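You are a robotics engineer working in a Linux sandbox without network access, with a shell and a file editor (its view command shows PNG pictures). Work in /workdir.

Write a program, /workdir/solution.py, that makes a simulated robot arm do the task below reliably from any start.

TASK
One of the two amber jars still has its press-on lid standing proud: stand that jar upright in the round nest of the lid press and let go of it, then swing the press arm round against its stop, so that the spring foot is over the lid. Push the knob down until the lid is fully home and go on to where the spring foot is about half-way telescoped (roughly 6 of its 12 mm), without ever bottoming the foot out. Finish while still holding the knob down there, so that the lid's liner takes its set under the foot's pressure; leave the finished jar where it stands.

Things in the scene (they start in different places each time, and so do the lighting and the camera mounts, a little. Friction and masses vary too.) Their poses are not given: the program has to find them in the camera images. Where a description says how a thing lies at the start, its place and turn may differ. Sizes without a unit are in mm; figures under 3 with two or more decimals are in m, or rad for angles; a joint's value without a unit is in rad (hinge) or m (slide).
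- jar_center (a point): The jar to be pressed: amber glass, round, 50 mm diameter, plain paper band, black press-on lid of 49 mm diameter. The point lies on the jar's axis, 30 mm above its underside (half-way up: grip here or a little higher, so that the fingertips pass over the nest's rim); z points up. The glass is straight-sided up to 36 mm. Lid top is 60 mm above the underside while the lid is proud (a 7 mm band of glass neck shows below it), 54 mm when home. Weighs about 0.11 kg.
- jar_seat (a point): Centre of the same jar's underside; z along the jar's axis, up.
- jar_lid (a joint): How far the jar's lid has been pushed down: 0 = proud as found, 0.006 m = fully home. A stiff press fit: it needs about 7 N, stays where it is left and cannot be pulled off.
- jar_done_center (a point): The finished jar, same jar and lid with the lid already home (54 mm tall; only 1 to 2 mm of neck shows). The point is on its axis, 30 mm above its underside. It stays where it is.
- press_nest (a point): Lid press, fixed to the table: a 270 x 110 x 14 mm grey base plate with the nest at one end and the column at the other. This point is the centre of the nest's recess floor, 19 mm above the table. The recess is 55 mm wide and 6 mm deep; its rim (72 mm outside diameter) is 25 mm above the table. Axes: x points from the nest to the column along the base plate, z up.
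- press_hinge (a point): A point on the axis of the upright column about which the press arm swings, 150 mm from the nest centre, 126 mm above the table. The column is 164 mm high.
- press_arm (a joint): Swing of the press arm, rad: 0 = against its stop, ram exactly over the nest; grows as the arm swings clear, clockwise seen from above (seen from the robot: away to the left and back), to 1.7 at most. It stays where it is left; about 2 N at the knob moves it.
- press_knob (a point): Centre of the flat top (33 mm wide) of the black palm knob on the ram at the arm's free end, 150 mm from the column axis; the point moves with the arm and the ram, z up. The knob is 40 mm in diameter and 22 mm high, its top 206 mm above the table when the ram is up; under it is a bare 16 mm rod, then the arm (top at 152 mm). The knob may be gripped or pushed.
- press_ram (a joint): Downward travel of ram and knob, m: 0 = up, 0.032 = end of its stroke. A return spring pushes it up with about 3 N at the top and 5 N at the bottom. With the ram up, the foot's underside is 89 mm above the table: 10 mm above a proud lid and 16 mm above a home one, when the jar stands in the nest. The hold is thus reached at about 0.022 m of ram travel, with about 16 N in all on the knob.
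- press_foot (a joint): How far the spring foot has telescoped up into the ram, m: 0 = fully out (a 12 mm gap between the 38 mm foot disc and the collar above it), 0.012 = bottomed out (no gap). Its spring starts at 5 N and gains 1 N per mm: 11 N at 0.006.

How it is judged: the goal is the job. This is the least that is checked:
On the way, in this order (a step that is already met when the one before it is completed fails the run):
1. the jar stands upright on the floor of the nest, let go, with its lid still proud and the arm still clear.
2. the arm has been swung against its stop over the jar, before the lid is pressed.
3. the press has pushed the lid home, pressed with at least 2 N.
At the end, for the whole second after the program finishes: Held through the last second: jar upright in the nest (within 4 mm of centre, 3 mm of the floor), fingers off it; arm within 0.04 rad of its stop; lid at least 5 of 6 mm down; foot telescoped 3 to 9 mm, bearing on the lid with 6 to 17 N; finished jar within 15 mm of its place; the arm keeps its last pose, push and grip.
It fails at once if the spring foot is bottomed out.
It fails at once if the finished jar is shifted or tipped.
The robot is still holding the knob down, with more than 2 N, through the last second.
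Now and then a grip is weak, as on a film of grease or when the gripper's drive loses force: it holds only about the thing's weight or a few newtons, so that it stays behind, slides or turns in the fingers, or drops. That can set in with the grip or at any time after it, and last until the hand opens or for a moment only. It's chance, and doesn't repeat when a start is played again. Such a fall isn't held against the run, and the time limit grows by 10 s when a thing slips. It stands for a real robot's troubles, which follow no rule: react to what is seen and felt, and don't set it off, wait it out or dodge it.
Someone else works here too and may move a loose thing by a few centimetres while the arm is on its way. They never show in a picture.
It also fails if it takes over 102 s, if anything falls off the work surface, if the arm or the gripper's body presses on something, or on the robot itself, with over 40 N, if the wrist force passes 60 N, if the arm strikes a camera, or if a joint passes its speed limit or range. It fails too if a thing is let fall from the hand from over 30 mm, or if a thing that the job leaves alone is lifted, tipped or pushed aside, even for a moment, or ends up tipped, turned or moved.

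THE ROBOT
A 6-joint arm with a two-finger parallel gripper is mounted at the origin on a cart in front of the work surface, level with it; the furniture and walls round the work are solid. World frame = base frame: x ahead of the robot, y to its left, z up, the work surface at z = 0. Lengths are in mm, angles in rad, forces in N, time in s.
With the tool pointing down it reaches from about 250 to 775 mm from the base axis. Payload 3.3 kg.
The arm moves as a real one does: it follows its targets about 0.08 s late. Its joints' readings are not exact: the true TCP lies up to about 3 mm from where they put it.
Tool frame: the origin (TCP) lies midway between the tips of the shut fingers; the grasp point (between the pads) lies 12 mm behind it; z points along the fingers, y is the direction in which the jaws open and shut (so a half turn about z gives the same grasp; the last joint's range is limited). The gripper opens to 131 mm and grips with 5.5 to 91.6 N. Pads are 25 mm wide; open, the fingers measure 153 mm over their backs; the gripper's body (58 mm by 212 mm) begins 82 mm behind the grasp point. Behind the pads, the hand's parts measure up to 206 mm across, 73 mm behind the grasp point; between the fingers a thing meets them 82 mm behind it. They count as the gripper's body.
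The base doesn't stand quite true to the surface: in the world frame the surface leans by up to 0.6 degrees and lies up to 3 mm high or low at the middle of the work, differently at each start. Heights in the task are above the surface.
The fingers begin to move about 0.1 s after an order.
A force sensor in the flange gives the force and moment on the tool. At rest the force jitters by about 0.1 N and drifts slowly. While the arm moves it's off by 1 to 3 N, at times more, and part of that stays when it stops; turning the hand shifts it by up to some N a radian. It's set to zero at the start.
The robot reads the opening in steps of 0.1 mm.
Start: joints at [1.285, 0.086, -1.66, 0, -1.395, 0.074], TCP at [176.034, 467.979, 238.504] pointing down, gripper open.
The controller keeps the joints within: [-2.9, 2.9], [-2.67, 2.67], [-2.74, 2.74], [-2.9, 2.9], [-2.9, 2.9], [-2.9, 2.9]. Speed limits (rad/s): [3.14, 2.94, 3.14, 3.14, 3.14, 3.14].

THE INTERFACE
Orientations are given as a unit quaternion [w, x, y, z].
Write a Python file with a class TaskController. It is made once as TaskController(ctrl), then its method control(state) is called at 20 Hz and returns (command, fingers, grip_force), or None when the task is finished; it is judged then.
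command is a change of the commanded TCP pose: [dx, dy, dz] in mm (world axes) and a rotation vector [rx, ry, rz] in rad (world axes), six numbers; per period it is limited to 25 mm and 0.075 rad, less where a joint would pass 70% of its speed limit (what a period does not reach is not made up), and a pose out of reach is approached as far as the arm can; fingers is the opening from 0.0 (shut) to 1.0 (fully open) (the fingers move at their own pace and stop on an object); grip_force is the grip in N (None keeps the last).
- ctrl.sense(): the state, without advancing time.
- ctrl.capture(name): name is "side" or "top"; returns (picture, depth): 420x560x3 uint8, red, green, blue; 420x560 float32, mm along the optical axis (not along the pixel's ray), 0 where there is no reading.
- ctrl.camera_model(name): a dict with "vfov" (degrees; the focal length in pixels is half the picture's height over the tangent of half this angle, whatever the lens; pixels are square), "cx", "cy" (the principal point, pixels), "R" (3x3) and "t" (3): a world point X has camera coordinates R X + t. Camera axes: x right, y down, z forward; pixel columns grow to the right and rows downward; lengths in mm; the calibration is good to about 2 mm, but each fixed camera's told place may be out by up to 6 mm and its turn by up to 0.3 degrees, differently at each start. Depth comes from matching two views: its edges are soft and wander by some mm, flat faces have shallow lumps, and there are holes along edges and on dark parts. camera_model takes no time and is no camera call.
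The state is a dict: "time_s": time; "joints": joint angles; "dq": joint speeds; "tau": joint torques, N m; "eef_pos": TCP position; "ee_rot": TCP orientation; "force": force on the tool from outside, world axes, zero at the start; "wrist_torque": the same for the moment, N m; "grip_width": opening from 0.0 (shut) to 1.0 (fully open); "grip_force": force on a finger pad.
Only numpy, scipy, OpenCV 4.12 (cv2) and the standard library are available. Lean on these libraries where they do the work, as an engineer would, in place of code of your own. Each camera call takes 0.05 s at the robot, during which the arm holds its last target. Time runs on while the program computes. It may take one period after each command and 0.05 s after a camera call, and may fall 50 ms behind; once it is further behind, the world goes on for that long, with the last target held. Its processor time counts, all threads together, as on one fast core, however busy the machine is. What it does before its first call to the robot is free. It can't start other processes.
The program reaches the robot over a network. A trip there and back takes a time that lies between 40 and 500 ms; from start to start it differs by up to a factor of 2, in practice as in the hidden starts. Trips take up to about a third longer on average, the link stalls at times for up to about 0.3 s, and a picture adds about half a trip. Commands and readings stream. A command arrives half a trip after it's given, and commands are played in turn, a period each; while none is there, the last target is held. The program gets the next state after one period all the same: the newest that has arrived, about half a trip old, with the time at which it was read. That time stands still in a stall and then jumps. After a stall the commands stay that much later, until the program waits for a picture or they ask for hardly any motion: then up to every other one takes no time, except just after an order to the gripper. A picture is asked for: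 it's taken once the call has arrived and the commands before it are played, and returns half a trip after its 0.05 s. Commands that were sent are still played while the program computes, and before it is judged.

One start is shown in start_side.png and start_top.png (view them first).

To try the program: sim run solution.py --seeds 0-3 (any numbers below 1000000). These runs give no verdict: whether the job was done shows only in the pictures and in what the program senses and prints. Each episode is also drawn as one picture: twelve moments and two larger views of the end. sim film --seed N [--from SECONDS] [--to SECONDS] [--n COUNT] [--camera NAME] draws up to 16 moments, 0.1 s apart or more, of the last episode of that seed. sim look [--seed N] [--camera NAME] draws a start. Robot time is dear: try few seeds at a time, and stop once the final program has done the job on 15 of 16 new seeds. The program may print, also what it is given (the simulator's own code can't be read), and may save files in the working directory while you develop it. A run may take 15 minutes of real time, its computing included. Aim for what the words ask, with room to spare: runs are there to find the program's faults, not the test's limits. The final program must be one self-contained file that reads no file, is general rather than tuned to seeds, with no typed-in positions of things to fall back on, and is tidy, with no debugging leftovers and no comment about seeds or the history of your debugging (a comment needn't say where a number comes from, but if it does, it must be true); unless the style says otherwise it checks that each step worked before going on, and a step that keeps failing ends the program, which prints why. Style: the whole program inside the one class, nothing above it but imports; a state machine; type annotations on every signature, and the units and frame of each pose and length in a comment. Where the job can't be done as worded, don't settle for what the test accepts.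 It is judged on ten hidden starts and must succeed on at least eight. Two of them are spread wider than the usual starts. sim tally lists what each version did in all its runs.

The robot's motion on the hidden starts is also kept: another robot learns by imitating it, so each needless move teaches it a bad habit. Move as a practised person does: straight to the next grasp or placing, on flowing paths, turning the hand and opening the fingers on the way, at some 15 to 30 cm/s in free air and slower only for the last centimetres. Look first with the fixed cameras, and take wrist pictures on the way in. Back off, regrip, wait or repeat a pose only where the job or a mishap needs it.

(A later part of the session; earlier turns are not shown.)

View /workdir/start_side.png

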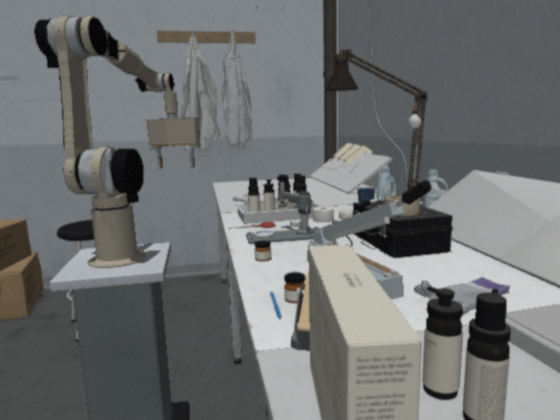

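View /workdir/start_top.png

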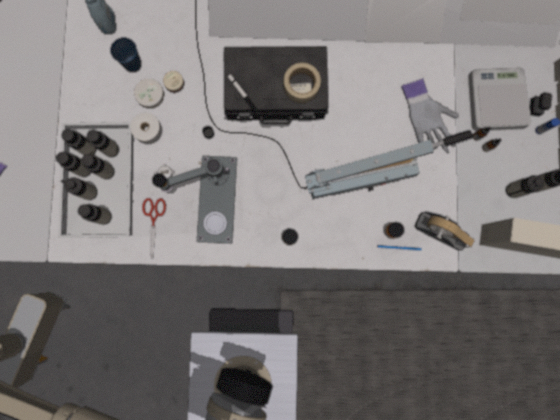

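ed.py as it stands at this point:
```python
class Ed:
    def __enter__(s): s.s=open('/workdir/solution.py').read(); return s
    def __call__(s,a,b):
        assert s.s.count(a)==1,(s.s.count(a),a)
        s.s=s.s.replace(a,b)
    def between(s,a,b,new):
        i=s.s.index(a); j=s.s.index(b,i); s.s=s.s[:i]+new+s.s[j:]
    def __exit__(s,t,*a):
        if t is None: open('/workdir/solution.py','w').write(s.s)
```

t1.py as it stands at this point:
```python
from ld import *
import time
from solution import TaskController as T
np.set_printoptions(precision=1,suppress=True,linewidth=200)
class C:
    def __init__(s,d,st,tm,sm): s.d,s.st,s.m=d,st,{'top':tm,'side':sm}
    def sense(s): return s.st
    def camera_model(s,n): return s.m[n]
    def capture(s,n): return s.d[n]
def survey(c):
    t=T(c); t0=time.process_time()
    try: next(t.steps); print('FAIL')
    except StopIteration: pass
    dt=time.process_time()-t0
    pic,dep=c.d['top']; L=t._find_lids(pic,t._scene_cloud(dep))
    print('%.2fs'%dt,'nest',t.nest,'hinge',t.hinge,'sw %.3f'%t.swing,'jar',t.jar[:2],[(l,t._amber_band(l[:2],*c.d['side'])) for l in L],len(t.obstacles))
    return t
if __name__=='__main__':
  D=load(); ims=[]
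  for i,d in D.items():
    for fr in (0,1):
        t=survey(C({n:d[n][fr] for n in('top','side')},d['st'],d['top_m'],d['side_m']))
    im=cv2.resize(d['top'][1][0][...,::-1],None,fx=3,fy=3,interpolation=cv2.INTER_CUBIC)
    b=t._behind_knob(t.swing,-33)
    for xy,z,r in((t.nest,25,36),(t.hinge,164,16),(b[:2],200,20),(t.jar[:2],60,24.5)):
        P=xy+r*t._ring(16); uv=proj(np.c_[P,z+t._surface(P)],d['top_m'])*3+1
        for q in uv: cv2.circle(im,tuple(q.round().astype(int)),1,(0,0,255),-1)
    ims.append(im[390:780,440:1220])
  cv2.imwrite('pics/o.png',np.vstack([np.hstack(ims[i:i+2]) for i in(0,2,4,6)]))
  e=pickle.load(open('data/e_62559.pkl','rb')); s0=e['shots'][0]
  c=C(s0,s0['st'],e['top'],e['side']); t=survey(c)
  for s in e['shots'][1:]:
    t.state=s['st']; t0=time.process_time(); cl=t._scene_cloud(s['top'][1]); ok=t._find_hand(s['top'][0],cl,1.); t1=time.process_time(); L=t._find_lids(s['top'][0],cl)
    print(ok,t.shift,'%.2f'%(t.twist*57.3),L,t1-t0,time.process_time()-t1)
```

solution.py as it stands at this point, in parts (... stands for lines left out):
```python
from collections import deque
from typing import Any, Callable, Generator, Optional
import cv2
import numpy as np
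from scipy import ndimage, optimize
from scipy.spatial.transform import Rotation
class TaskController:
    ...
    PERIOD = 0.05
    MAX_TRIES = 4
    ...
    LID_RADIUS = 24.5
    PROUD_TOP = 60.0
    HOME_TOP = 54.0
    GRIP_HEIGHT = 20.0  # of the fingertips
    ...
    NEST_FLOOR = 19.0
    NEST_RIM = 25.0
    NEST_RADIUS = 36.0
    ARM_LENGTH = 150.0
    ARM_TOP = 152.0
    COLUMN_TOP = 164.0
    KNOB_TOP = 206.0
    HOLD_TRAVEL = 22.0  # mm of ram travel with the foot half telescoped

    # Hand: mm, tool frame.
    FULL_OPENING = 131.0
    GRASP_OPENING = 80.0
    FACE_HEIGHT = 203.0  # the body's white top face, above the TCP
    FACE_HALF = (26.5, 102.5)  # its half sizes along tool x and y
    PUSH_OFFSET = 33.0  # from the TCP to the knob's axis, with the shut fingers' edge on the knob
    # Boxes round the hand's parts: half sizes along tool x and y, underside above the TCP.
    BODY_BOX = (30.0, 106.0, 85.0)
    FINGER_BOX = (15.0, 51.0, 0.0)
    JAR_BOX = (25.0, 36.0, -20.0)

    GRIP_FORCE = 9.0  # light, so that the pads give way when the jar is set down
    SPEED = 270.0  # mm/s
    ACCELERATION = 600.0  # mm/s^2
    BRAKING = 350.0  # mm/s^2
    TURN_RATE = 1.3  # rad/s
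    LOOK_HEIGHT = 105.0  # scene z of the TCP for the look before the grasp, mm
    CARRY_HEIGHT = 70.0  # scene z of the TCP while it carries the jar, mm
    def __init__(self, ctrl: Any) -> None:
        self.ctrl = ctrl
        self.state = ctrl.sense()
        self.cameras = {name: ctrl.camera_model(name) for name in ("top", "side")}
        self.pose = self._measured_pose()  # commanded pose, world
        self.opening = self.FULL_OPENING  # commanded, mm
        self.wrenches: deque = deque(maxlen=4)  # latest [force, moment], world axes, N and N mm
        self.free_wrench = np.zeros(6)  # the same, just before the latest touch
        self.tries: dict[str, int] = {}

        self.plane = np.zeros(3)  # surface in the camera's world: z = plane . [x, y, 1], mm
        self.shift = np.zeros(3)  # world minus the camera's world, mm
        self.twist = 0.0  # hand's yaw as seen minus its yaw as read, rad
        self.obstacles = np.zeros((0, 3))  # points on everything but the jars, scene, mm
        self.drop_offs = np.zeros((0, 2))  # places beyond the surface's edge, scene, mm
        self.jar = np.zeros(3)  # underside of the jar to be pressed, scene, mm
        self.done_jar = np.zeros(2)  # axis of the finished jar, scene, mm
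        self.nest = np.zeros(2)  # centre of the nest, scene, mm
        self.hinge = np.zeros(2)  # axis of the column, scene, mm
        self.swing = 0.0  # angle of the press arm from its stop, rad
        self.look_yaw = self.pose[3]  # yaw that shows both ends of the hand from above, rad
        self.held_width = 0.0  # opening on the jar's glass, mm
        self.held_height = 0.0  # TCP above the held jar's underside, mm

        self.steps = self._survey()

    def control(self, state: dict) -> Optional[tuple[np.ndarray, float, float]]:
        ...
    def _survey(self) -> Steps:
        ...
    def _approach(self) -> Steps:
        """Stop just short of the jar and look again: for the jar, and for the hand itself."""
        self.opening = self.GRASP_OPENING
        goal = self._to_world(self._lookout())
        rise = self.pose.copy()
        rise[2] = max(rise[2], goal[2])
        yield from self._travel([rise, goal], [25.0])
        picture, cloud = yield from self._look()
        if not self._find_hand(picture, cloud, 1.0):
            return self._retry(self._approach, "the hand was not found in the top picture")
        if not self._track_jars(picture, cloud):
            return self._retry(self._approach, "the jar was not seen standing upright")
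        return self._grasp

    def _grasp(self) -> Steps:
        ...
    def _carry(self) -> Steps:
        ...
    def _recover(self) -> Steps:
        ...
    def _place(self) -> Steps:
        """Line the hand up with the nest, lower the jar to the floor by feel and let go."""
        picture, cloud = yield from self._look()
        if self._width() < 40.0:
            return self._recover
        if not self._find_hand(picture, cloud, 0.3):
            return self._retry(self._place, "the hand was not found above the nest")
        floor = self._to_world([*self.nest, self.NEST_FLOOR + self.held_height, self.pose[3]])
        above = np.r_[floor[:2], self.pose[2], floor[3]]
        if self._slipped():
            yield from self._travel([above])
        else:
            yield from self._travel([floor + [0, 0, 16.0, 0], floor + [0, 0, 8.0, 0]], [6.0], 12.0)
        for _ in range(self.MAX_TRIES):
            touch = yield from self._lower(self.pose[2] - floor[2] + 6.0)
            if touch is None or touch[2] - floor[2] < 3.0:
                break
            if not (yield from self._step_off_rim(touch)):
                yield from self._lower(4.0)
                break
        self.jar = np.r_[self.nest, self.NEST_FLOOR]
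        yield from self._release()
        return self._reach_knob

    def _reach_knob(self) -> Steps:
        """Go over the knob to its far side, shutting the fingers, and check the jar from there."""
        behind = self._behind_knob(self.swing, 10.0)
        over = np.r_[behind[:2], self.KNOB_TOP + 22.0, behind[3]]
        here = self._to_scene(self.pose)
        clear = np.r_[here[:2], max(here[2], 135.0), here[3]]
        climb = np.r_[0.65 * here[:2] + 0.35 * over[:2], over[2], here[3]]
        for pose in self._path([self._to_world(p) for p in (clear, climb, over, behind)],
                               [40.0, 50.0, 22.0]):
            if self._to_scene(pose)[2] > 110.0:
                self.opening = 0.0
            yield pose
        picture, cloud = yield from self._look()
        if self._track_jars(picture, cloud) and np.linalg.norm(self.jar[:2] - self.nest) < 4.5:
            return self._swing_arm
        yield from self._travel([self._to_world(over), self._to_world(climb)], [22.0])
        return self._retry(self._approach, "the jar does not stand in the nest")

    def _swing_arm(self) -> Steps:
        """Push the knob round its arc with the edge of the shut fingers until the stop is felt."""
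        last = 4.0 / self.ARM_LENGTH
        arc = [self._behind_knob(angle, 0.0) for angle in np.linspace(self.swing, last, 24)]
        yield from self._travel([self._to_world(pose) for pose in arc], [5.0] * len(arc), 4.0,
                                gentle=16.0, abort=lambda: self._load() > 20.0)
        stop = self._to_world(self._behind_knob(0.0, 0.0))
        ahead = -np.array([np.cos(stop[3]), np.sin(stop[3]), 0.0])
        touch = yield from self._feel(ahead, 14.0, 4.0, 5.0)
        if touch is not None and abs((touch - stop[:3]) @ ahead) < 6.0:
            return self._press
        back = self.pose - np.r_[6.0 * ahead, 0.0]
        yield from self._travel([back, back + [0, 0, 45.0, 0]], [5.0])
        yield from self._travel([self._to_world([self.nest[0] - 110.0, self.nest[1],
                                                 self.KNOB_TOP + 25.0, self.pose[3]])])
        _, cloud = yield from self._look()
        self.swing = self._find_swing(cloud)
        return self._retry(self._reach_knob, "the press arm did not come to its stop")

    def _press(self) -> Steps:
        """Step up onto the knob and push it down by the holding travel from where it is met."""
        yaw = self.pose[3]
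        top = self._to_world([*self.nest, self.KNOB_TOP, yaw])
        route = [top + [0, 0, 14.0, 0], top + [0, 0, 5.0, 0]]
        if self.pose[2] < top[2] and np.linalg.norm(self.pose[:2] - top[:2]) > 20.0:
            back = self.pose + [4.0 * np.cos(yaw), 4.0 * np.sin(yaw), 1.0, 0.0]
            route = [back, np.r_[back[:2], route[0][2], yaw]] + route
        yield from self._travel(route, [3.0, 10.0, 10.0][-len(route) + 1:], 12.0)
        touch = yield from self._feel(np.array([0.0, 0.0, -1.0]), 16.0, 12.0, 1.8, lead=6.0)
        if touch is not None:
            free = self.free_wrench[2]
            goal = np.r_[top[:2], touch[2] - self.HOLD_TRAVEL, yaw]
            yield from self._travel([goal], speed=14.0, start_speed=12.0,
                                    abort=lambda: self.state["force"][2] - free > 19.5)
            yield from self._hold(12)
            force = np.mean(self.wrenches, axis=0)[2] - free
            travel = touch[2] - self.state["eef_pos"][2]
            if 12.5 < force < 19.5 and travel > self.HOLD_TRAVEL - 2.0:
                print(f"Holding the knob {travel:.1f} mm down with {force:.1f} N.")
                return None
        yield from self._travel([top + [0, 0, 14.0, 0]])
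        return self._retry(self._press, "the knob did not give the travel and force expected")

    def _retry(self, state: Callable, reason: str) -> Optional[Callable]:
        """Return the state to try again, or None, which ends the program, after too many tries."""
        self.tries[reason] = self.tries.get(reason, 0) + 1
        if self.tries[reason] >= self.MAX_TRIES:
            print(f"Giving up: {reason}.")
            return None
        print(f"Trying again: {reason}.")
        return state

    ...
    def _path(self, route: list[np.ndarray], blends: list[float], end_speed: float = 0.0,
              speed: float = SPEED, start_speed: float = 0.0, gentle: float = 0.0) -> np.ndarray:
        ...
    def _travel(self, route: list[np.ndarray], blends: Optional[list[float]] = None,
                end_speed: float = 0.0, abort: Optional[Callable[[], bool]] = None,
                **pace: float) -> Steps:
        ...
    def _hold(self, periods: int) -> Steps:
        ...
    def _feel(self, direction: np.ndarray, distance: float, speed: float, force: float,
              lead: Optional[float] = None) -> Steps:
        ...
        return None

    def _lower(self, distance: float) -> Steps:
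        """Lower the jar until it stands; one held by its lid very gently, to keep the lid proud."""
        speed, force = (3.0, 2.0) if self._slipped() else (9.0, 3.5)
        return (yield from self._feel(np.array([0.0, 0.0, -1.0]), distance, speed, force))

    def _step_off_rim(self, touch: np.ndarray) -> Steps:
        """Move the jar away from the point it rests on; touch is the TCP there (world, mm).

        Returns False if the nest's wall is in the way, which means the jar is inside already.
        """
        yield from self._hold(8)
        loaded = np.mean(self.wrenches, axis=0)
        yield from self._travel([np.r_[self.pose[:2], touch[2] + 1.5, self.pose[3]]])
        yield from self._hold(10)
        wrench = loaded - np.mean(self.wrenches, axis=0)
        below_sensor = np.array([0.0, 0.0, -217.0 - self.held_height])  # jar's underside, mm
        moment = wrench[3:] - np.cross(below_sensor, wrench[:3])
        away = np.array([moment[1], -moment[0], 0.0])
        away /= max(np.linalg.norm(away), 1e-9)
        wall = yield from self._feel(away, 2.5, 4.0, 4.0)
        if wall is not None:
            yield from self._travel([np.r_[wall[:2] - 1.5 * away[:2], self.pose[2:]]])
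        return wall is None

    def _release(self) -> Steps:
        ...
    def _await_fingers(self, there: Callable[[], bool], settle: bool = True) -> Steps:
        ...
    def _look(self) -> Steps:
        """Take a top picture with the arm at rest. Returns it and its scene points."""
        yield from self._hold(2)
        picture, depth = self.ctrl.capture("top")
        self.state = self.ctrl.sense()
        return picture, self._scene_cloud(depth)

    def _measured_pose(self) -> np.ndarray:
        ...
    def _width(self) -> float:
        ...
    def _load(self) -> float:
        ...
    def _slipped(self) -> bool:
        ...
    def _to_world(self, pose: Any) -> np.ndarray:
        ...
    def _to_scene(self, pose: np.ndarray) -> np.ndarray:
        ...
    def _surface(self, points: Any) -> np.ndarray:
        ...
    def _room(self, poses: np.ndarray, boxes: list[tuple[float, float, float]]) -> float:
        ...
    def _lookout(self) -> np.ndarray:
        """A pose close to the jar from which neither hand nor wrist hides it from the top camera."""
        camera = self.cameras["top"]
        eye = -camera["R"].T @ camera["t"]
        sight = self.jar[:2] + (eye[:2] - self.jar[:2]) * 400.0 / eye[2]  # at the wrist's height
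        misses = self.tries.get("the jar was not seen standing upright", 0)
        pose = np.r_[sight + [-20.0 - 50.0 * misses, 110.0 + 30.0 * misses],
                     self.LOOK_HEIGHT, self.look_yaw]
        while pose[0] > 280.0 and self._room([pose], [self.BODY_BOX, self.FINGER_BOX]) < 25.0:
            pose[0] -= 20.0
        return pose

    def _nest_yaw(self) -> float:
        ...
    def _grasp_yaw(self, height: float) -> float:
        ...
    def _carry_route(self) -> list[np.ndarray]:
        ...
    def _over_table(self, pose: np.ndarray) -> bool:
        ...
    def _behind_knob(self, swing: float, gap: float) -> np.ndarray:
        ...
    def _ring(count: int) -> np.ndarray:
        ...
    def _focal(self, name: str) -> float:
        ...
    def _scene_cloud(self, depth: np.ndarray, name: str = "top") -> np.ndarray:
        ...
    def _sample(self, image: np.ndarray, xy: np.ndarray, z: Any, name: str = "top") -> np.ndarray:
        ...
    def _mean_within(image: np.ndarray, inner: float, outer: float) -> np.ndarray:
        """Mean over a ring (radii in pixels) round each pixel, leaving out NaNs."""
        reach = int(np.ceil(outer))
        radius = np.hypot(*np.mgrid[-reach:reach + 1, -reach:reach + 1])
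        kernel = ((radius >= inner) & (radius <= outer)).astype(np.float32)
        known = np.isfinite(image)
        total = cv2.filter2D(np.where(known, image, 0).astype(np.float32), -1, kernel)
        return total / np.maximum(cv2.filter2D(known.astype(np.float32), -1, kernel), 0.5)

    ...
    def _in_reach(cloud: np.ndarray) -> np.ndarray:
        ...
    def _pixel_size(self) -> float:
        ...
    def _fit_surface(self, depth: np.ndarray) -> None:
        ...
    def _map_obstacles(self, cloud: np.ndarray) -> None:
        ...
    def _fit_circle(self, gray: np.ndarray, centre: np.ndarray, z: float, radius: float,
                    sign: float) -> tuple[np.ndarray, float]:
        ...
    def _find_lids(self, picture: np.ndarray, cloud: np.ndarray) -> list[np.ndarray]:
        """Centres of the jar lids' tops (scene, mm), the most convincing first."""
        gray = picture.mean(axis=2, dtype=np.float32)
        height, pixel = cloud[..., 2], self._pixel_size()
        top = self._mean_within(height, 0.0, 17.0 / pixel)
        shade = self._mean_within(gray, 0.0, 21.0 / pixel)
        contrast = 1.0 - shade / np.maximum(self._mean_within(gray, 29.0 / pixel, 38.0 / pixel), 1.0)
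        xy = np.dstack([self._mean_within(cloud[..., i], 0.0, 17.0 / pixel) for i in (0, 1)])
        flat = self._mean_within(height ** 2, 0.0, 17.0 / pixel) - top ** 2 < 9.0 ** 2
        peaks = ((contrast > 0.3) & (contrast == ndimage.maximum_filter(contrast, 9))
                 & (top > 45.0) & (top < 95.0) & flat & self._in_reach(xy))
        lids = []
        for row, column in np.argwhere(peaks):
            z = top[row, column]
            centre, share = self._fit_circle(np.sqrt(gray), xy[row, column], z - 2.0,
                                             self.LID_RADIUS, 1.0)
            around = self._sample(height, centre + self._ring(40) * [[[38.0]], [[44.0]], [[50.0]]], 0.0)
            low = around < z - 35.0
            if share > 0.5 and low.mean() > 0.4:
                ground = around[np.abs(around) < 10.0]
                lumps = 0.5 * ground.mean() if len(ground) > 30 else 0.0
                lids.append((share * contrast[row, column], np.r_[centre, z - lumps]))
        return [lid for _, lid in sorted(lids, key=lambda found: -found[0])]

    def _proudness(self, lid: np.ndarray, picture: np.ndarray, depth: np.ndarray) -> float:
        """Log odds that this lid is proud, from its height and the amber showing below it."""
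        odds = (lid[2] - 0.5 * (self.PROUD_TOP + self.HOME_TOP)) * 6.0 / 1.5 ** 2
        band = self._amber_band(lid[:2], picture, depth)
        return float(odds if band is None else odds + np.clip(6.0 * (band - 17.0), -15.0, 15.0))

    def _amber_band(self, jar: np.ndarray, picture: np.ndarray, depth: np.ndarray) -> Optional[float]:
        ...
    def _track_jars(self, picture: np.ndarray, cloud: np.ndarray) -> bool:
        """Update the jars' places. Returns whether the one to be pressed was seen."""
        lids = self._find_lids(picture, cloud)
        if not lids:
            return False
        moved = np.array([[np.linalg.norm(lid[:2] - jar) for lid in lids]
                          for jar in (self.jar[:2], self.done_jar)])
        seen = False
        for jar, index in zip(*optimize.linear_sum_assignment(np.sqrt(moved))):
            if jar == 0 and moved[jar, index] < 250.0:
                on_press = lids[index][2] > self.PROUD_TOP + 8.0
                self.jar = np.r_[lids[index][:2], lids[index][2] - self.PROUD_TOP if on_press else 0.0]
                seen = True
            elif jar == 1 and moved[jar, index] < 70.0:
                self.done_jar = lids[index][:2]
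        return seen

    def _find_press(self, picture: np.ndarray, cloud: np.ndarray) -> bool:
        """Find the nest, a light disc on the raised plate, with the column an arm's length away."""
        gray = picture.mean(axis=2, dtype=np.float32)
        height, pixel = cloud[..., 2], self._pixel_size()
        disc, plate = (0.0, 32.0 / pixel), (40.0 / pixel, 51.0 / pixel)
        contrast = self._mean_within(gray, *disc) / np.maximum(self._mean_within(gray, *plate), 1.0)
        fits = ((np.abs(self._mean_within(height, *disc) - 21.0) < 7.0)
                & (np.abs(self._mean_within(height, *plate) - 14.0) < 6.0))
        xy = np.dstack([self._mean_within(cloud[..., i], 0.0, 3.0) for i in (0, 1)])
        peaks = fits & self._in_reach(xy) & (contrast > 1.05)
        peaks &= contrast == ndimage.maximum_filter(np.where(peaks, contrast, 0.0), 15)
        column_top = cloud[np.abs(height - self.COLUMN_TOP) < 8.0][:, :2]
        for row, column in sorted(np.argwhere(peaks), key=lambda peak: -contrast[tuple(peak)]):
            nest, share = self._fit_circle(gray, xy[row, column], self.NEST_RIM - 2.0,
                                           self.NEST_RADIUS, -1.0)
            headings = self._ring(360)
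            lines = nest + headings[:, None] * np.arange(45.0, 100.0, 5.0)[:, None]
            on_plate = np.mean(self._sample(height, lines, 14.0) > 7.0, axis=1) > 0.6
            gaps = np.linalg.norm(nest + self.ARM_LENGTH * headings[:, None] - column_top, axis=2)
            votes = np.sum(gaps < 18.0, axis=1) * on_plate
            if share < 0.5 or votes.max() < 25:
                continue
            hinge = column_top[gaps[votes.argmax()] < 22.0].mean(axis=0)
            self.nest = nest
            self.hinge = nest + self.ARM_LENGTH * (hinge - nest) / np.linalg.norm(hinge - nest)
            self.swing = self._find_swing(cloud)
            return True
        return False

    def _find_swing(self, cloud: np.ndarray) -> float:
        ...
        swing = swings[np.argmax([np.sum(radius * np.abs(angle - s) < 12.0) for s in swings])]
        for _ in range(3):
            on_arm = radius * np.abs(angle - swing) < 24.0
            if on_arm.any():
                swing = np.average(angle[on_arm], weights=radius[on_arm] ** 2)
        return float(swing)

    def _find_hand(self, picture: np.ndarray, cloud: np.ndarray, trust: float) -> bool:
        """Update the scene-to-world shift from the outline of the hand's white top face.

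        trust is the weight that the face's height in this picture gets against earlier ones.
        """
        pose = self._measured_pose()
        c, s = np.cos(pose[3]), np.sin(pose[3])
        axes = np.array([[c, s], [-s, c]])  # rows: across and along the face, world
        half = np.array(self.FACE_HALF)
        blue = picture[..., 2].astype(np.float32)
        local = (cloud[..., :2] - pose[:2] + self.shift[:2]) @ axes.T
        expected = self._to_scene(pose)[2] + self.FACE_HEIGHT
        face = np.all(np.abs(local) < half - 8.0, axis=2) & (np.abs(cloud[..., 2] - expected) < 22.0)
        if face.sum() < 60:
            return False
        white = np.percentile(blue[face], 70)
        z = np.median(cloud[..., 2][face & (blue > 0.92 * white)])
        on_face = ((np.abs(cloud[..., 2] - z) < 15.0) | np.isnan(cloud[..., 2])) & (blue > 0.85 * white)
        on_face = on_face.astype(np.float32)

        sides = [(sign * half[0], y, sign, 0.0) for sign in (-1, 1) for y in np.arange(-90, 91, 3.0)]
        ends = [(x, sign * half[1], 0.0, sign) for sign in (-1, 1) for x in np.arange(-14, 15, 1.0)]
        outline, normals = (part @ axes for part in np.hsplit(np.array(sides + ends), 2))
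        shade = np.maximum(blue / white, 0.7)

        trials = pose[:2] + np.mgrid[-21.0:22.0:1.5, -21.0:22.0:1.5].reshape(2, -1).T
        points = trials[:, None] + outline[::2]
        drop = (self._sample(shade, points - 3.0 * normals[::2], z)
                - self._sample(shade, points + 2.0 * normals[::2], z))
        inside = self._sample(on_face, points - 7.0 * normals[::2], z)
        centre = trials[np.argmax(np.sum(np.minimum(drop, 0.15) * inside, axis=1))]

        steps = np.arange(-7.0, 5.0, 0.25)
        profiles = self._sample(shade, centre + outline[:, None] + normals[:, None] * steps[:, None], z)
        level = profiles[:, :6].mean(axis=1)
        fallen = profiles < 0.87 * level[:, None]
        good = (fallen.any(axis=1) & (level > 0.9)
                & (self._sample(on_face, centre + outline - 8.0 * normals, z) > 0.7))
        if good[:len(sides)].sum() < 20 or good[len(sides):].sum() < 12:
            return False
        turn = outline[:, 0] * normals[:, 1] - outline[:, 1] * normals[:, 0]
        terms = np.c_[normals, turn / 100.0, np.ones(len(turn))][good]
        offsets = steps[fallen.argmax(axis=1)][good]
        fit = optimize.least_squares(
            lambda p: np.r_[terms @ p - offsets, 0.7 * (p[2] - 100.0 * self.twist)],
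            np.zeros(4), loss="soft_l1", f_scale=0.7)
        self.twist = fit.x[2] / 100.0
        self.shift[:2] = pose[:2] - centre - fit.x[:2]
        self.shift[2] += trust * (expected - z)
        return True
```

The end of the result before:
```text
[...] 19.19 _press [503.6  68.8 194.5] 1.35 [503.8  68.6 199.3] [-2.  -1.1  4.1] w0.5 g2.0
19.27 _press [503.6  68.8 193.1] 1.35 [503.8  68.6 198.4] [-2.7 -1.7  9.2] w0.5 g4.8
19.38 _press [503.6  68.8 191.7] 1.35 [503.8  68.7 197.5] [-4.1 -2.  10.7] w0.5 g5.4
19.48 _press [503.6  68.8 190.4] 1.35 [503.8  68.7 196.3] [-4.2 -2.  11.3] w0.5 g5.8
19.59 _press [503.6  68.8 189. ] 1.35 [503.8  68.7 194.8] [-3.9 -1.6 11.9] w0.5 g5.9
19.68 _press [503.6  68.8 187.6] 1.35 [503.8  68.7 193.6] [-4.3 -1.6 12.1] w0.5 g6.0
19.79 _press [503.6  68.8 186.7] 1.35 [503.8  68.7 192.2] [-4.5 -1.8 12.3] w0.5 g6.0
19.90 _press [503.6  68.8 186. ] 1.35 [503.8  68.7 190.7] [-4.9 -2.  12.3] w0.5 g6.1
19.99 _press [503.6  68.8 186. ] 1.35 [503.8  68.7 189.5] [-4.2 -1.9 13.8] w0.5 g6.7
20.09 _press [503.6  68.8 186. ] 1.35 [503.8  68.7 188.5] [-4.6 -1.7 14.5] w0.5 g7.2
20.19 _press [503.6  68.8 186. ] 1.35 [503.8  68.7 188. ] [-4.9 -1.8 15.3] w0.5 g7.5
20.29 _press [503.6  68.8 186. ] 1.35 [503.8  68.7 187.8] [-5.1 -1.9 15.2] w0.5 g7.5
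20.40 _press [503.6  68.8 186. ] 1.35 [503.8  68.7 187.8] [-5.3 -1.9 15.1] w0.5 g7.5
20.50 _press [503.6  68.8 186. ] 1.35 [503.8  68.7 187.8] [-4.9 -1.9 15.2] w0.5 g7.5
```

```bash
cd /workdir; cat > t3.py <<'E'
from t1 import *
from scipy.optimize import least_squares
d=pickle.load(open('data/r_57466.pkl','rb'))
Q=np.array([l[1]['joints'] for l in d['log']]);P=np.array([l[1]['eef_pos'] for l in d['log']])
r=np.hypot(P[:,0],P[:,1])
a=Q[:,1]; b=Q[:,1]-Q[:,2]
A=np.c_[np.ones(len(a)),np.sin(a),np.cos(a),np.sin(b),np.cos(b)]
for y in (r,P[:,2]):
    c=np.linalg.lstsq(A,y,rcond=None)[0]; print(c,np.std(A@c-y))
print(Q[r.argmax()].round(2).tolist(),r.max(),Q.min(0),Q.max(0))
sh=d['shots']; c=C({'top':sh[0][1],'side':sh[1][1]},sh[0][2],d['cams']['top'],d['cams']['side']); t=survey(c)
pic,dep=sh[-1][1]; cl=t._scene_cloud(dep); u,v=proj([510,70,88],d['cams']['top']).astype(int)
np.set_printoptions(precision=0); print(cl[v-9:v+10,u-9:u+10,2])
cv2.imwrite('pics/o.png',np.hstack([cv2.resize(s[1][0][100:300,140:340,::-1],None,fx=3,fy=3,interpolation=cv2.INTER_CUBIC) for s in sh[2:]]))
import cProfile; cProfile.run('t._find_lids(pic,t._scene_cloud(dep))',sort='tottime')
E
OMP_NUM_THREADS=1 python3 t3.py | head -42
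```

View /workdir/pics/o.png

```text
[ 14.3 389.4  -1.  461.7   4.4] 0.9279541830467518
[-68.4   0.  391.9  -1.  472.6] 0.027603707767990694
[0.31, 0.69, -0.91, -0.0, -1.53, 0.35] 724.4571341532014 [-0.1 -0.1 -2.  -0.  -1.6 -1.1] [ 1.3  0.7 -0.9  0.  -0.9  0.4]
0.49s nest [510.2  70.5] hinge [657.3  41.2] sw 1.409 jar [517.6 -85. ] [(array([ 494.8, -296.2,   52.2]), 14.75), (array([517.6, -85. ,  58. ]), 19.0)] 2594
[[16. 13. 14.  7. 13. 21. 14. 23. 25. 31. 34. 37. 33. 28. 27. 22. 15. 15. 13.]
 [17. 11. 15. 16. 10. 13. 16. 28. 40. 49. nan nan 62. 51. 43. 30. 32. 18. 14.]
 [12. 13. 14. 14. 13. 19. 36. 49. 60. 69. 66. 75. 79. nan 59. 54. 35. 27. 22.]
 [10.  9. 11. 12. 21. 37. 56. 71. 68. 79. 77. 76. 73. 77. 77. 70. 50. 29. 26.]
 [ 9. 16. 15.  7. 27. 52. 64. 79. 77. 81. 75. 72. 80. 74. 76. 73. 65. 44. nan]
 [10. 12. 11. nan 46. 63. 76. 78. 76. 81. 82. 77. 78. 73. 74. 84. 69. 61. 33.]
 [13. 12. 22. nan 55. 72. 79. 71. 76. nan 77. 78. 75. 76. 82. 75. 74. 62. 45.]
 [17. 13. nan nan 66. 70. 72. 79. 78. nan 83. 77. 76. 77. 78. 68. 69. 68. 53.]
 [11. 11. nan 52. nan nan 74. 79. 82. 81. 75. 73. 81. 80. 82. 74. 82. 71. 60.]
 [12.  9. nan 45. nan nan nan 78. 80. 74. 76. 77. 79. 83. 78. 84. 78. 75. 63.]
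 [18. 13. nan 51. 69. 76. 75. 74. 76. 72. 75. 77. 81. 81. 76. 74. 76. 72. 55.]
 [10. 16. nan 61. 67. 79. 79. 75. 75. 83. 74. 78. 79. 82. 76. 76. 76. 65. 54.]
 [11. 16. 33. 60. 71. 79. 81. 78. 72. 83. 82. 70. 79. 78. 79. 74. 74. 66. 48.]
 [15. 19. 35. 50. 59. 69. 79. 82. 79. 81. 76. 76. 70. 73. 79. 70. 71. 60. 44.]
 [ 3. 18. 23. 35. 43. 63. 73. 76. 68. 73. 70. 82. 70. 75. 72. 72. 64. 56. 39.]
 [ 7. 20. 25. 27. nan 50. 62. 68. 69. 66. 76. 69. 70. 73. 66. 60. 46. 40. 35.]
 [ 4. 16. 17. 19. 31. nan nan 49. 58. 59. 57. 65. 63. 55. 56. 41. 35. 24. 19.]
 [10. 14. 14. 16. 24. 27. nan nan nan nan nan nan 46. 46. 39. 33. 26. 20. 20.]
 [16. 14. 13. 19. 14. 17. 18. 25. nan nan nan nan nan 32. 28. 26. 19. 23. 25.]]
         25311 function calls (25262 primitive calls) in 0.214 seconds

   Ordered by: internal time

   ncalls  tottime  percall  cumtime  percall filename:lineno(function)
       12    0.130    0.011    0.130    0.011 {filter2D}
        6    0.009    0.001    0.141    0.023 solution.py:527(_mean_within)
        1    0.008    0.008    0.012    0.012 solution.py:508(_scene_cloud)
      687    0.006    0.000    0.006    0.000 {method 'reduce' of 'numpy.ufunc' objects}
        2    0.004    0.002    0.004    0.002 {built-in method scipy.ndimage._nd_image.min_or_max_filter1d}
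      213    0.003    0.000    0.004    0.000 _index_tricks_impl.py:344(__getitem__)
        1    0.003    0.003    0.202    0.202 solution.py:589(_find_lids)
      496    0.003    0.000    0.005    0.000 _linalg.py:2623(norm)
        2    0.002    0.001    0.002    0.001 _shape_base_impl.py:676(dstack)
        1    0.002    0.002    0.002    0.002 solution.py:537(_in_reach)
      376    0.002    0.000    0.002    0.000 {method 'astype' of 'numpy.ndarray' objects}
       43    0.002    0.000    0.004    0.000 _decomp_svd.py:16(svd)
        6    0.002    0.000    0.034    0.006 trf.py:415(trf_no_bounds)
      201    0.002    0.000    0.007    0.000 solution.py:584(<lambda>)
Traceback (most recent call last):
  File "/workdir/t3.py", line 15, in <module>
    import cProfile; cProfile.run('t._find_lids(pic,t._scene_cloud(dep))',sort='tottime')
                     ~~~~~~~~~~~~^^^^^^^^^^^^^^^^^^^^^^^^^^^^^^^^^^^^^^^^^^^^^^^^^^^^^^^^
BrokenPipeError: [Errno 32] Broken pipe
```

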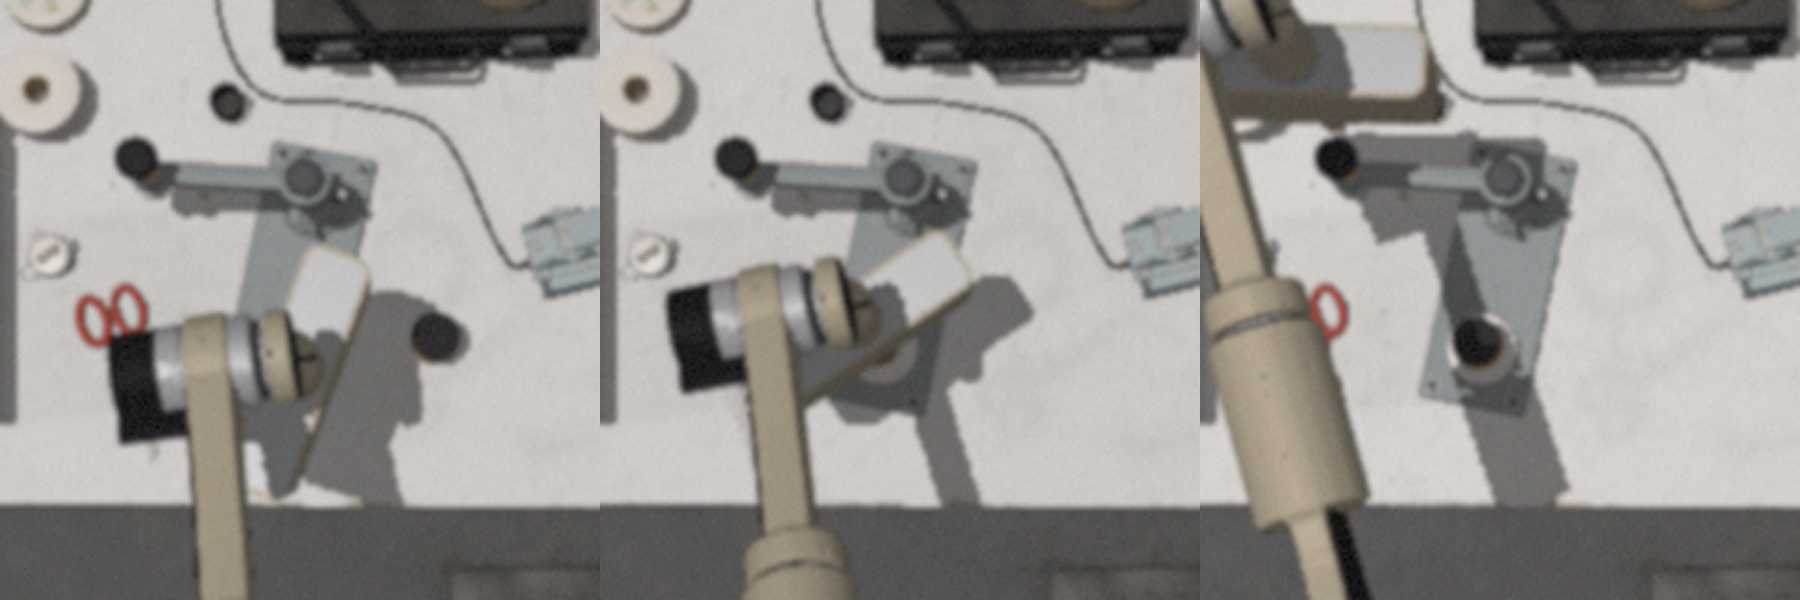

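```bash
cd /workdir; cp solution.py v1.py.bak; python3 - <<'E'
from ed import Ed
with Ed() as r:
    r.between("        gray = picture.mean(axis=2, dtype=np.float32)\n        height, pixel = cloud[..., 2], self._pixel_size()\n        top =","    def _proudness",'''        gray = picture.mean(axis=2, dtype=np.float32)
        height, pixel = cloud[..., 2], self._pixel_size()
        shade = self._mean_within(gray, 0.0, 21.0 / pixel)
        contrast = 1.0 - shade / np.maximum(self._mean_within(gray, 29.0 / pixel, 38.0 / pixel), 1.0)
        peaks = (contrast > 0.2) & (contrast == cv2.dilate(contrast, np.ones((9, 9), np.uint8)))
        disc = np.concatenate([radius * self._ring(4 + 2 * radius) for radius in range(2, 17, 2)])
        lids = []
        for row, column in np.argwhere(peaks):
            patch = cloud[max(row - 4, 0):row + 5, max(column - 4, 0):column + 5].reshape(-1, 3)
            patch = patch[(patch[:, 2] > 40.0) & (patch[:, 2] < 100.0) & self._in_reach(patch)]
            if len(patch) < 25:
                continue
            guess = patch.mean(axis=0)
            centre, share = self._fit_circle(np.sqrt(gray), guess[:2], guess[2] - 2.0,
                                             self.LID_RADIUS, 1.0)
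            top = self._sample(height, centre + disc, guess[2])
            top = top[np.isfinite(top)]
            if share < 0.5 or len(top) < 15 or top.std() > 7.0 or not 45.0 < top.mean() < 92.0:
                continue
            around = self._sample(height, centre + self._ring(40) * [[[38.0]], [[44.0]], [[50.0]]], 0.0)
            if np.mean(around < top.mean() - 35.0) > 0.4:
                ground = around[np.abs(around) < 7.0]
                lump = 0.5 * ground.mean() if len(ground) > 60 else 0.0
                lids.append((share * contrast[row, column], np.r_[centre, top.mean() - lump]))
        return [lid for _, lid in sorted(lids, key=lambda found: -found[0])]

''')
    r("""        known = np.isfinite(image)
""","""        known = np.isfinite(image)
        if known.all():
            return cv2.filter2D(image.astype(np.float32), -1, kernel / kernel.sum())
""")
    i=r.s.index("    def _find_hand"); r.s=r.s[:i]+'''    def _find_hand(self, picture: np.ndarray, cloud: np.ndarray, trust: float) -> bool:
        """Update the scene-to-world shift from the beige border of the hand's white top face.

        trust is the weight that the face's height in this picture gets against earlier ones.
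        """
        pose = self._measured_pose()
        c, s = np.cos(pose[3]), np.sin(pose[3])
        axes = np.array([[c, s], [-s, c]])  # rows: across and along the face, world
        half = np.array(self.FACE_HALF)
        red, blue = (picture[..., i].astype(np.float32) for i in (0, 2))
        beige = cv2.GaussianBlur((red - blue) / (red + blue + 1.0), (3, 3), 0.5)  # alike in shade
        seen = pose[:2] - self.shift[:2]
        expected = self._to_scene(pose)[2] + self.FACE_HEIGHT
        face = np.abs(cloud[..., 2] - expected) < 22.0
        face[face] = np.all(np.abs((cloud[face][:, :2] - seen) @ axes.T) < half - 10.0, axis=1)
        if face.sum() < 60:
            return False
        z = np.median(cloud[face][:, 2])
        on_face = ((np.abs(cloud[..., 2] - z) < 15.0)
                   & (np.abs(beige - np.median(beige[face])) < 0.04)).astype(np.float32)

        sides = [(sign * half[0], y, sign, 0.0) for sign in (-1, 1) for y in np.arange(-90, 91, 3.0)]
        ends = [(x, sign * half[1], 0.0, sign) for sign in (-1, 1) for x in np.arange(-14, 15, 1.0)]
        outline, normals = (part @ axes for part in np.hsplit(np.array(sides + ends), 2))

        trials = seen + np.mgrid[-21.0:22.0:1.5, -21.0:22.0:1.5].reshape(2, -1).T
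        points = trials[:, None] + outline[::2]
        rise = (self._sample(beige, points + 1.5 * normals[::2], z)
                - self._sample(beige, points - 3.5 * normals[::2], z))
        inside = self._sample(on_face, points - 10.0 * normals[::2], z)
        centre = trials[np.argmax(np.sum(np.minimum(rise, 0.07) * inside, axis=1))]

        steps = np.arange(-8.0, 5.0, 0.25)
        profiles = self._sample(beige, centre + outline[:, None] + normals[:, None] * steps[:, None], z)
        profiles -= profiles[:, :10].mean(axis=1, keepdims=True)
        risen = profiles > 0.5 * np.minimum(profiles.max(axis=1, keepdims=True), 0.09)
        good = ((profiles.max(axis=1) > 0.04)
                & (self._sample(on_face, centre + outline - 11.0 * normals, z) > 0.7))
        if good[:len(sides)].sum() < 20 or good[len(sides):].sum() < 10:
            return False
        turn = outline[:, 0] * normals[:, 1] - outline[:, 1] * normals[:, 0]
        terms = np.c_[normals, turn / 100.0, np.ones(len(turn))][good]
        offsets = steps[risen.argmax(axis=1)][good]
        fit = optimize.least_squares(
            lambda p: np.r_[terms @ p - offsets, 0.7 * (p[2] - 100.0 * self.twist)],
            np.zeros(4), loss="soft_l1", f_scale=0.7)
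        self.twist = fit.x[2] / 100.0
        self.shift[:2] = pose[:2] - centre - fit.x[:2]
        self.shift[2] += trust * (expected - z)
        return True
'''
    r("PUSH_OFFSET = 33.0","PUSH_OFFSET = 31.5")
    r("""        if not self._find_hand(picture, cloud, 0.3):
            return self._retry(self._place, "the hand was not found above the nest")
""","""        self._find_hand(picture, cloud, 0.3)
""")
    r("""            return self._retry(self._approach, "the hand was not found in the top picture")
        if not self._track_jars(picture, cloud):
            return self._retry(self._approach, "the jar was not seen standing upright")
        return self._grasp
""","""            self.poor_looks += 1
            return self._retry(self._approach, "the hand was not found in the top picture")
        if not self._track_jars(picture, cloud):
            self.poor_looks += 1
            return self._retry(self._approach, "the jar was not seen standing upright")
        return self._reach_knob if self.seated else self._grasp
""")
    r("""        misses = self.tries.get("the jar was not seen standing upright", 0)
        pose = np.r_[sight + [-20.0 - 50.0 * misses, 110.0 + 30.0 * misses],
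                     self.LOOK_HEIGHT, self.look_yaw]
""","""        pose = np.r_[sight + [-20.0, 110.0], self.LOOK_HEIGHT, self.look_yaw]
        pose += self.poor_looks * np.array([-45.0, 35.0, 0.0, 0.15])
""")
    r("        self.held_width = 0.0","        self.poor_looks = 0  # looks that missed the jar or the hand\n        self.seated = False  # whether the jar has been seen standing in the nest\n        self.held_width = 0.0")
    r("                seen = True\n","                self.seated = on_press and np.linalg.norm(self.jar[:2] - self.nest) < 4.5\n                seen = True\n")
    r("""        climb = np.r_[0.65 * here[:2] + 0.35 * over[:2], over[2], here[3]]
""","""        lean = 0.35 if np.linalg.norm(here[:2] - self.nest) < 20.0 else 0.0
        climb = np.r_[here[:2] + lean * (over[:2] - here[:2]), over[2], here[3]]
""")
    r("""        picture, cloud = yield from self._look()
        if self._track_jars(picture, cloud) and np.linalg.norm(self.jar[:2] - self.nest) < 4.5:
            return self._swing_arm
""","""        if not self.seated:
            self._track_jars(*(yield from self._look()))
        if self.seated:
            return self._swing_arm
""")
    r("touch = yield from self._feel(ahead, 14.0, 4.0, 5.0)","touch = yield from self._feel(ahead, 14.0, 6.0, 4.5)")
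    r("[5.0] * len(arc), 4.0,","[5.0] * len(arc), 6.0,")
    r.between("    def _press(self)","    def _retry",'''    def _press(self) -> Steps:
        """Step up onto the knob and push it down by the holding travel from where it is met."""
        yaw = self.pose[3]
        top = self._to_world([*self.nest, self.KNOB_TOP, yaw])
        above, near = top + [0, 0, 14.0, 0], top + [0, 0, 4.0, 0]
        if self.pose[2] < top[2]:
            back = self.pose + [7.0 * np.cos(yaw), 7.0 * np.sin(yaw), 2.0, 0.0]
            yield from self._travel([back, np.r_[back[:2], above[2:]], above, near],
                                    [3.0, 10.0, 10.0], 14.0, gentle=8.0)
        else:
            yield from self._travel([near], end_speed=14.0)
        touch = yield from self._feel(np.array([0.0, 0.0, -1.0]), 16.0, 14.0, 1.8, lead=7.0)
        if touch is not None:
            travel, force = yield from self._push_down(touch[2])
            if 12.5 < force < 19.5 and abs(travel - self.HOLD_TRAVEL) < 2.0:
                print(f"Done: holding the knob {travel:.1f} mm down with {force:.1f} N.")
                return None
        yield from self._travel([above])
        return self._retry(self._press, "the knob did not give the travel and force expected")

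''')
    r("    def _step_off_rim",'''    def _push_down(self, top: float) -> Steps:
        """Push from world height top (mm) to the holding travel, making up for the arm's give.

        Stops early at a force that would come near bottoming the foot. Returns travel and force.
        """
        goal = top - self.HOLD_TRAVEL + 0.3  # the touch is felt a little after it is made
        for _ in range(120):
            left = self.state["eef_pos"][2] - goal
            if left < 0.4 or self.wrenches[-1][2] - self.free_wrench[2] > 18.5:
                break
            step = min(0.8, 0.08 * left + 0.03, self.pose[2] - goal + 3.5)
            yield self.pose - [0.0, 0.0, step, 0.0]
        yield from self._hold(8)
        return (top - self.state["eef_pos"][2],
                np.mean(self.wrenches, axis=0)[2] - self.free_wrench[2])

    def _step_off_rim''')
    r("""        self.state = self.ctrl.sense()
        return""","""        self.state = self.ctrl.sense()
        return""")
E
cat > t4.py <<'E'
from t1 import *
import importlib.machinery as im
Old=im.SourceFileLoader('o','v1.py.bak').load_module().TaskController
def cmp(c,shots):
    t=survey(c); o=Old(c); o.plane=t.plane; o.shift=t.shift.copy()
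    for pic,dep,st in shots:
        t.state=o.state=st; t0=time.process_time(); cl=t._scene_cloud(dep); a=t._find_hand(pic,cl,1.); L=t._find_lids(pic,cl); t1=time.process_time(); b=o._find_hand(pic,cl,1.)
        print(a,t.shift,'%.2f'%(t.twist*57.3),'| old',b,o.shift,'%.2f'%(o.twist*57.3),L,'%.2f'%(t1-t0))
e=pickle.load(open('data/e_62559.pkl','rb')); s0=e['shots'][0]
cmp(C(s0,s0['st'],e['top'],e['side']),[(*s['top'],s['st']) for s in e['shots'][1:]])
for f in sorted(glob.glob('data/r_*.pkl')):
    d=pickle.load(open(f,'rb')); sh=d['shots']; print(f)
    cmp(C({'top':sh[0][1],'side':sh[1][1]},sh[0][2],d['cams']['top'],d['cams']['side']),[(*s[1],s[2]) for s in sh[2:]])
E
export OMP_NUM_THREADS=1; python3 t1.py | sed 's/array//g' | head -16; python3 t4.py 2>&1| sed 's/array//g'
```

```text
0.32s nest [510.2  70.5] hinge [657.3  41.2] sw 1.409 jar [517.6 -85. ] [(([ 494.8, -296.2,   52.2]), 14.75), (([517.6, -85. ,  58. ]), 19.5)] 2594
0.25s nest [510.2  70.5] hinge [657.5  41.9] sw 1.419 jar [517.3 -85.2] [(([ 494.7, -295.9,   53.4]), 14.75), (([517.3, -85.2,  58.7]), 19.75)] 2636
0.29s nest [500.2  32.8] hinge [647.6  60.3] sw 1.241 jar [ 421.2 -389.1] [(([ 416.7, -105.7,   52. ]), 15.0), (([ 421.2, -389.1,   58.9]), 19.5)] 2635
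0.26s nest [500.   32.8] hinge [647.5  60.2] sw 1.236 jar [ 421.2 -389.2] [(([ 416.6, -105.5,   52.4]), 15.0), (([ 421.2, -389.2,   59.3]), 19.75)] 2622
0.32s nest [476.8 159.3] hinge [624.3 131.9] sw 1.316 jar [ 443.3 -387.7] [(([ 475.1, -169. ,   53.3]), 14.0), (([ 443.3, -387.7,   57.8]), 19.75), (([ 615.4, -362.4,   51.1]), None)] 2466
0.37s nest [476.9 159.3] hinge [624.5 132.9] sw 1.322 jar [ 442.8 -387.3] [(([ 475. , -169. ,   52.8]), 14.0), (([ 442.8, -387.3,   58.1]), 19.75)] 2513
0.40s nest [501.8 114.6] hinge [651.7 118.3] sw 1.151 jar [ 494.2 -214.7] [(([ 494.2, -214.7,   60.1]), 19.25), (([ 398.6, -310.8,   52.4]), 14.25)] 2554
0.38s nest [501.7 114.6] hinge [651.7 117.9] sw 1.145 jar [ 494.6 -214.8] [(([ 494.6, -214.8,   58.3]), 19.5), (([ 398.7, -310.9,   52.3]), 14.25)] 2546
0.47s nest [496.5  80.3] hinge [644.5  55.8] sw 1.365 jar [465.4 -90.6] [(([ 465.1, -276.6,   54.3]), 13.75), (([465.4, -90.6,  57.3]), 19.0)] 2719
0.52s nest [496.5  80.2] hinge [644.4  54.8] sw 1.353 jar [465.2 -90.7] [(([ 465. , -276.5,   54.2]), 13.75), (([465.2, -90.7,  57.8]), 18.75)] 2719
0.48s nest [475.3  62.3] hinge [624.4  46.6] sw 1.128 jar [ 445.5 -257.6] [(([ 448.8, -337.7,   52.8]), 14.0), (([ 445.5, -257.6,   59.6]), None)] 2495
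0.38s nest [475.5  62.3] hinge [624.6  46.1] sw 1.127 jar [ 445.2 -257.4] [(([ 445.2, -257.4,   60.3]), None), (([ 448.8, -337.8,   52.9]), 14.0)] 2491
0.43s nest [450.2   9.8] hinge [600.    1.6] sw 1.472 jar [ 512.8 -353.6] [(([ 429.6, -122.8,   49.7]), 15.5), (([ 512.8, -353.6,   58.9]), 19.5)] 2498
0.36s nest [450.1   9.9] hinge [599.9   2.3] sw 1.476 jar [ 513.2 -353.2] [(([ 429.5, -122.9,   51.2]), 15.25), (([ 513.2, -353.2,   58.3]), 19.25)] 2559
0.49s nest [460.8  13.4] hinge [609.6  -5.3] sw 1.212 jar [ 445.4 -286.4] [(([ 469.5, -190.5,   53.6]), None), (([ 445.4, -286.4,   56.9]), 19.25)] 2630
0.37s nest [460.8  13.4] hinge [609.9  -3.1] sw 1.215 jar [ 445.3 -286.2] [(([ 469.4, -190.5,   53.4]), None), (([ 445.3, -286.2,   55.7]), 19.25)] 2601
0.46s nest [501.8 114.6] hinge [651.7 118.3] sw 1.151 jar [ 494.2 -214.7] [(([ 494.2, -214.7,   60.1]), 19.5), (([ 398.6, -310.8,   52.4]), 14.25)] 2554
True [-2.6  5.  -7.1] 0.43 | old True [-2.1  4.8 -7.1] 1.12 [([ 482. , -193.2,   58.5]), ([ 399. , -313.8,   52.6])] 0.30
True [-1.6  3.6 -8.5] 1.19 | old True [-2.7  4.2 -8.5] 1.26 [] 0.20
True [-1.5  4.7 -7.6] 0.82 | old True [-2.4  4.8 -7.3] 0.78 [([ 398.4, -310.4,   53.8])] 0.21
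False [-1.5  4.7 -7.6] 0.82 | old True [-2.6  4.  -5.9] 0.82 [([ 481.8, -193.2,   59.9]), ([ 398.5, -310.8,   52.2])] 0.22
True [-1.5  4.1 -6.6] 0.55 | old True [-2.1  3.8 -6.2] 0.87 [([ 482. , -193.4,   57.7]), ([ 398.4, -310.5,   54.7])] 0.26
False [-1.5  4.1 -6.6] 0.55 | old True [-2.9  5.3 -6.1] 0.68 [([ 398.6, -310.6,   53.9]), ([ 482.1, -193.3,   59.6])] 0.18
data/r_57466.pkl
0.36s nest [510.2  70.5] hinge [657.3  41.2] sw 1.409 jar [517.6 -85. ] [(([ 494.8, -296.2,   52.2]), 14.75), (([517.6, -85. ,  58. ]), 19.0)] 2594
True [-5.5 -1.6 -6.3] 0.41 | old True [-6.4 -2.4 -5.6] 0.40 [([ 494.8, -295.9,   52.1]), ([518. , -84.4,  57.9])] 0.17
True [-4.7 -2.4 -7.2] 0.15 | old True [-6.6 -1.7 -7.1] 0.25 [([ 494.9, -295.9,   51.9])] 0.21
True [-3.6 -0.6 -5.4] 0.47 | old False [-6.6 -1.7 -7.1] 0.25 [([ 494.7, -296. ,   52.6]), ([510.9,  69.2,  76.7])] 0.18
```

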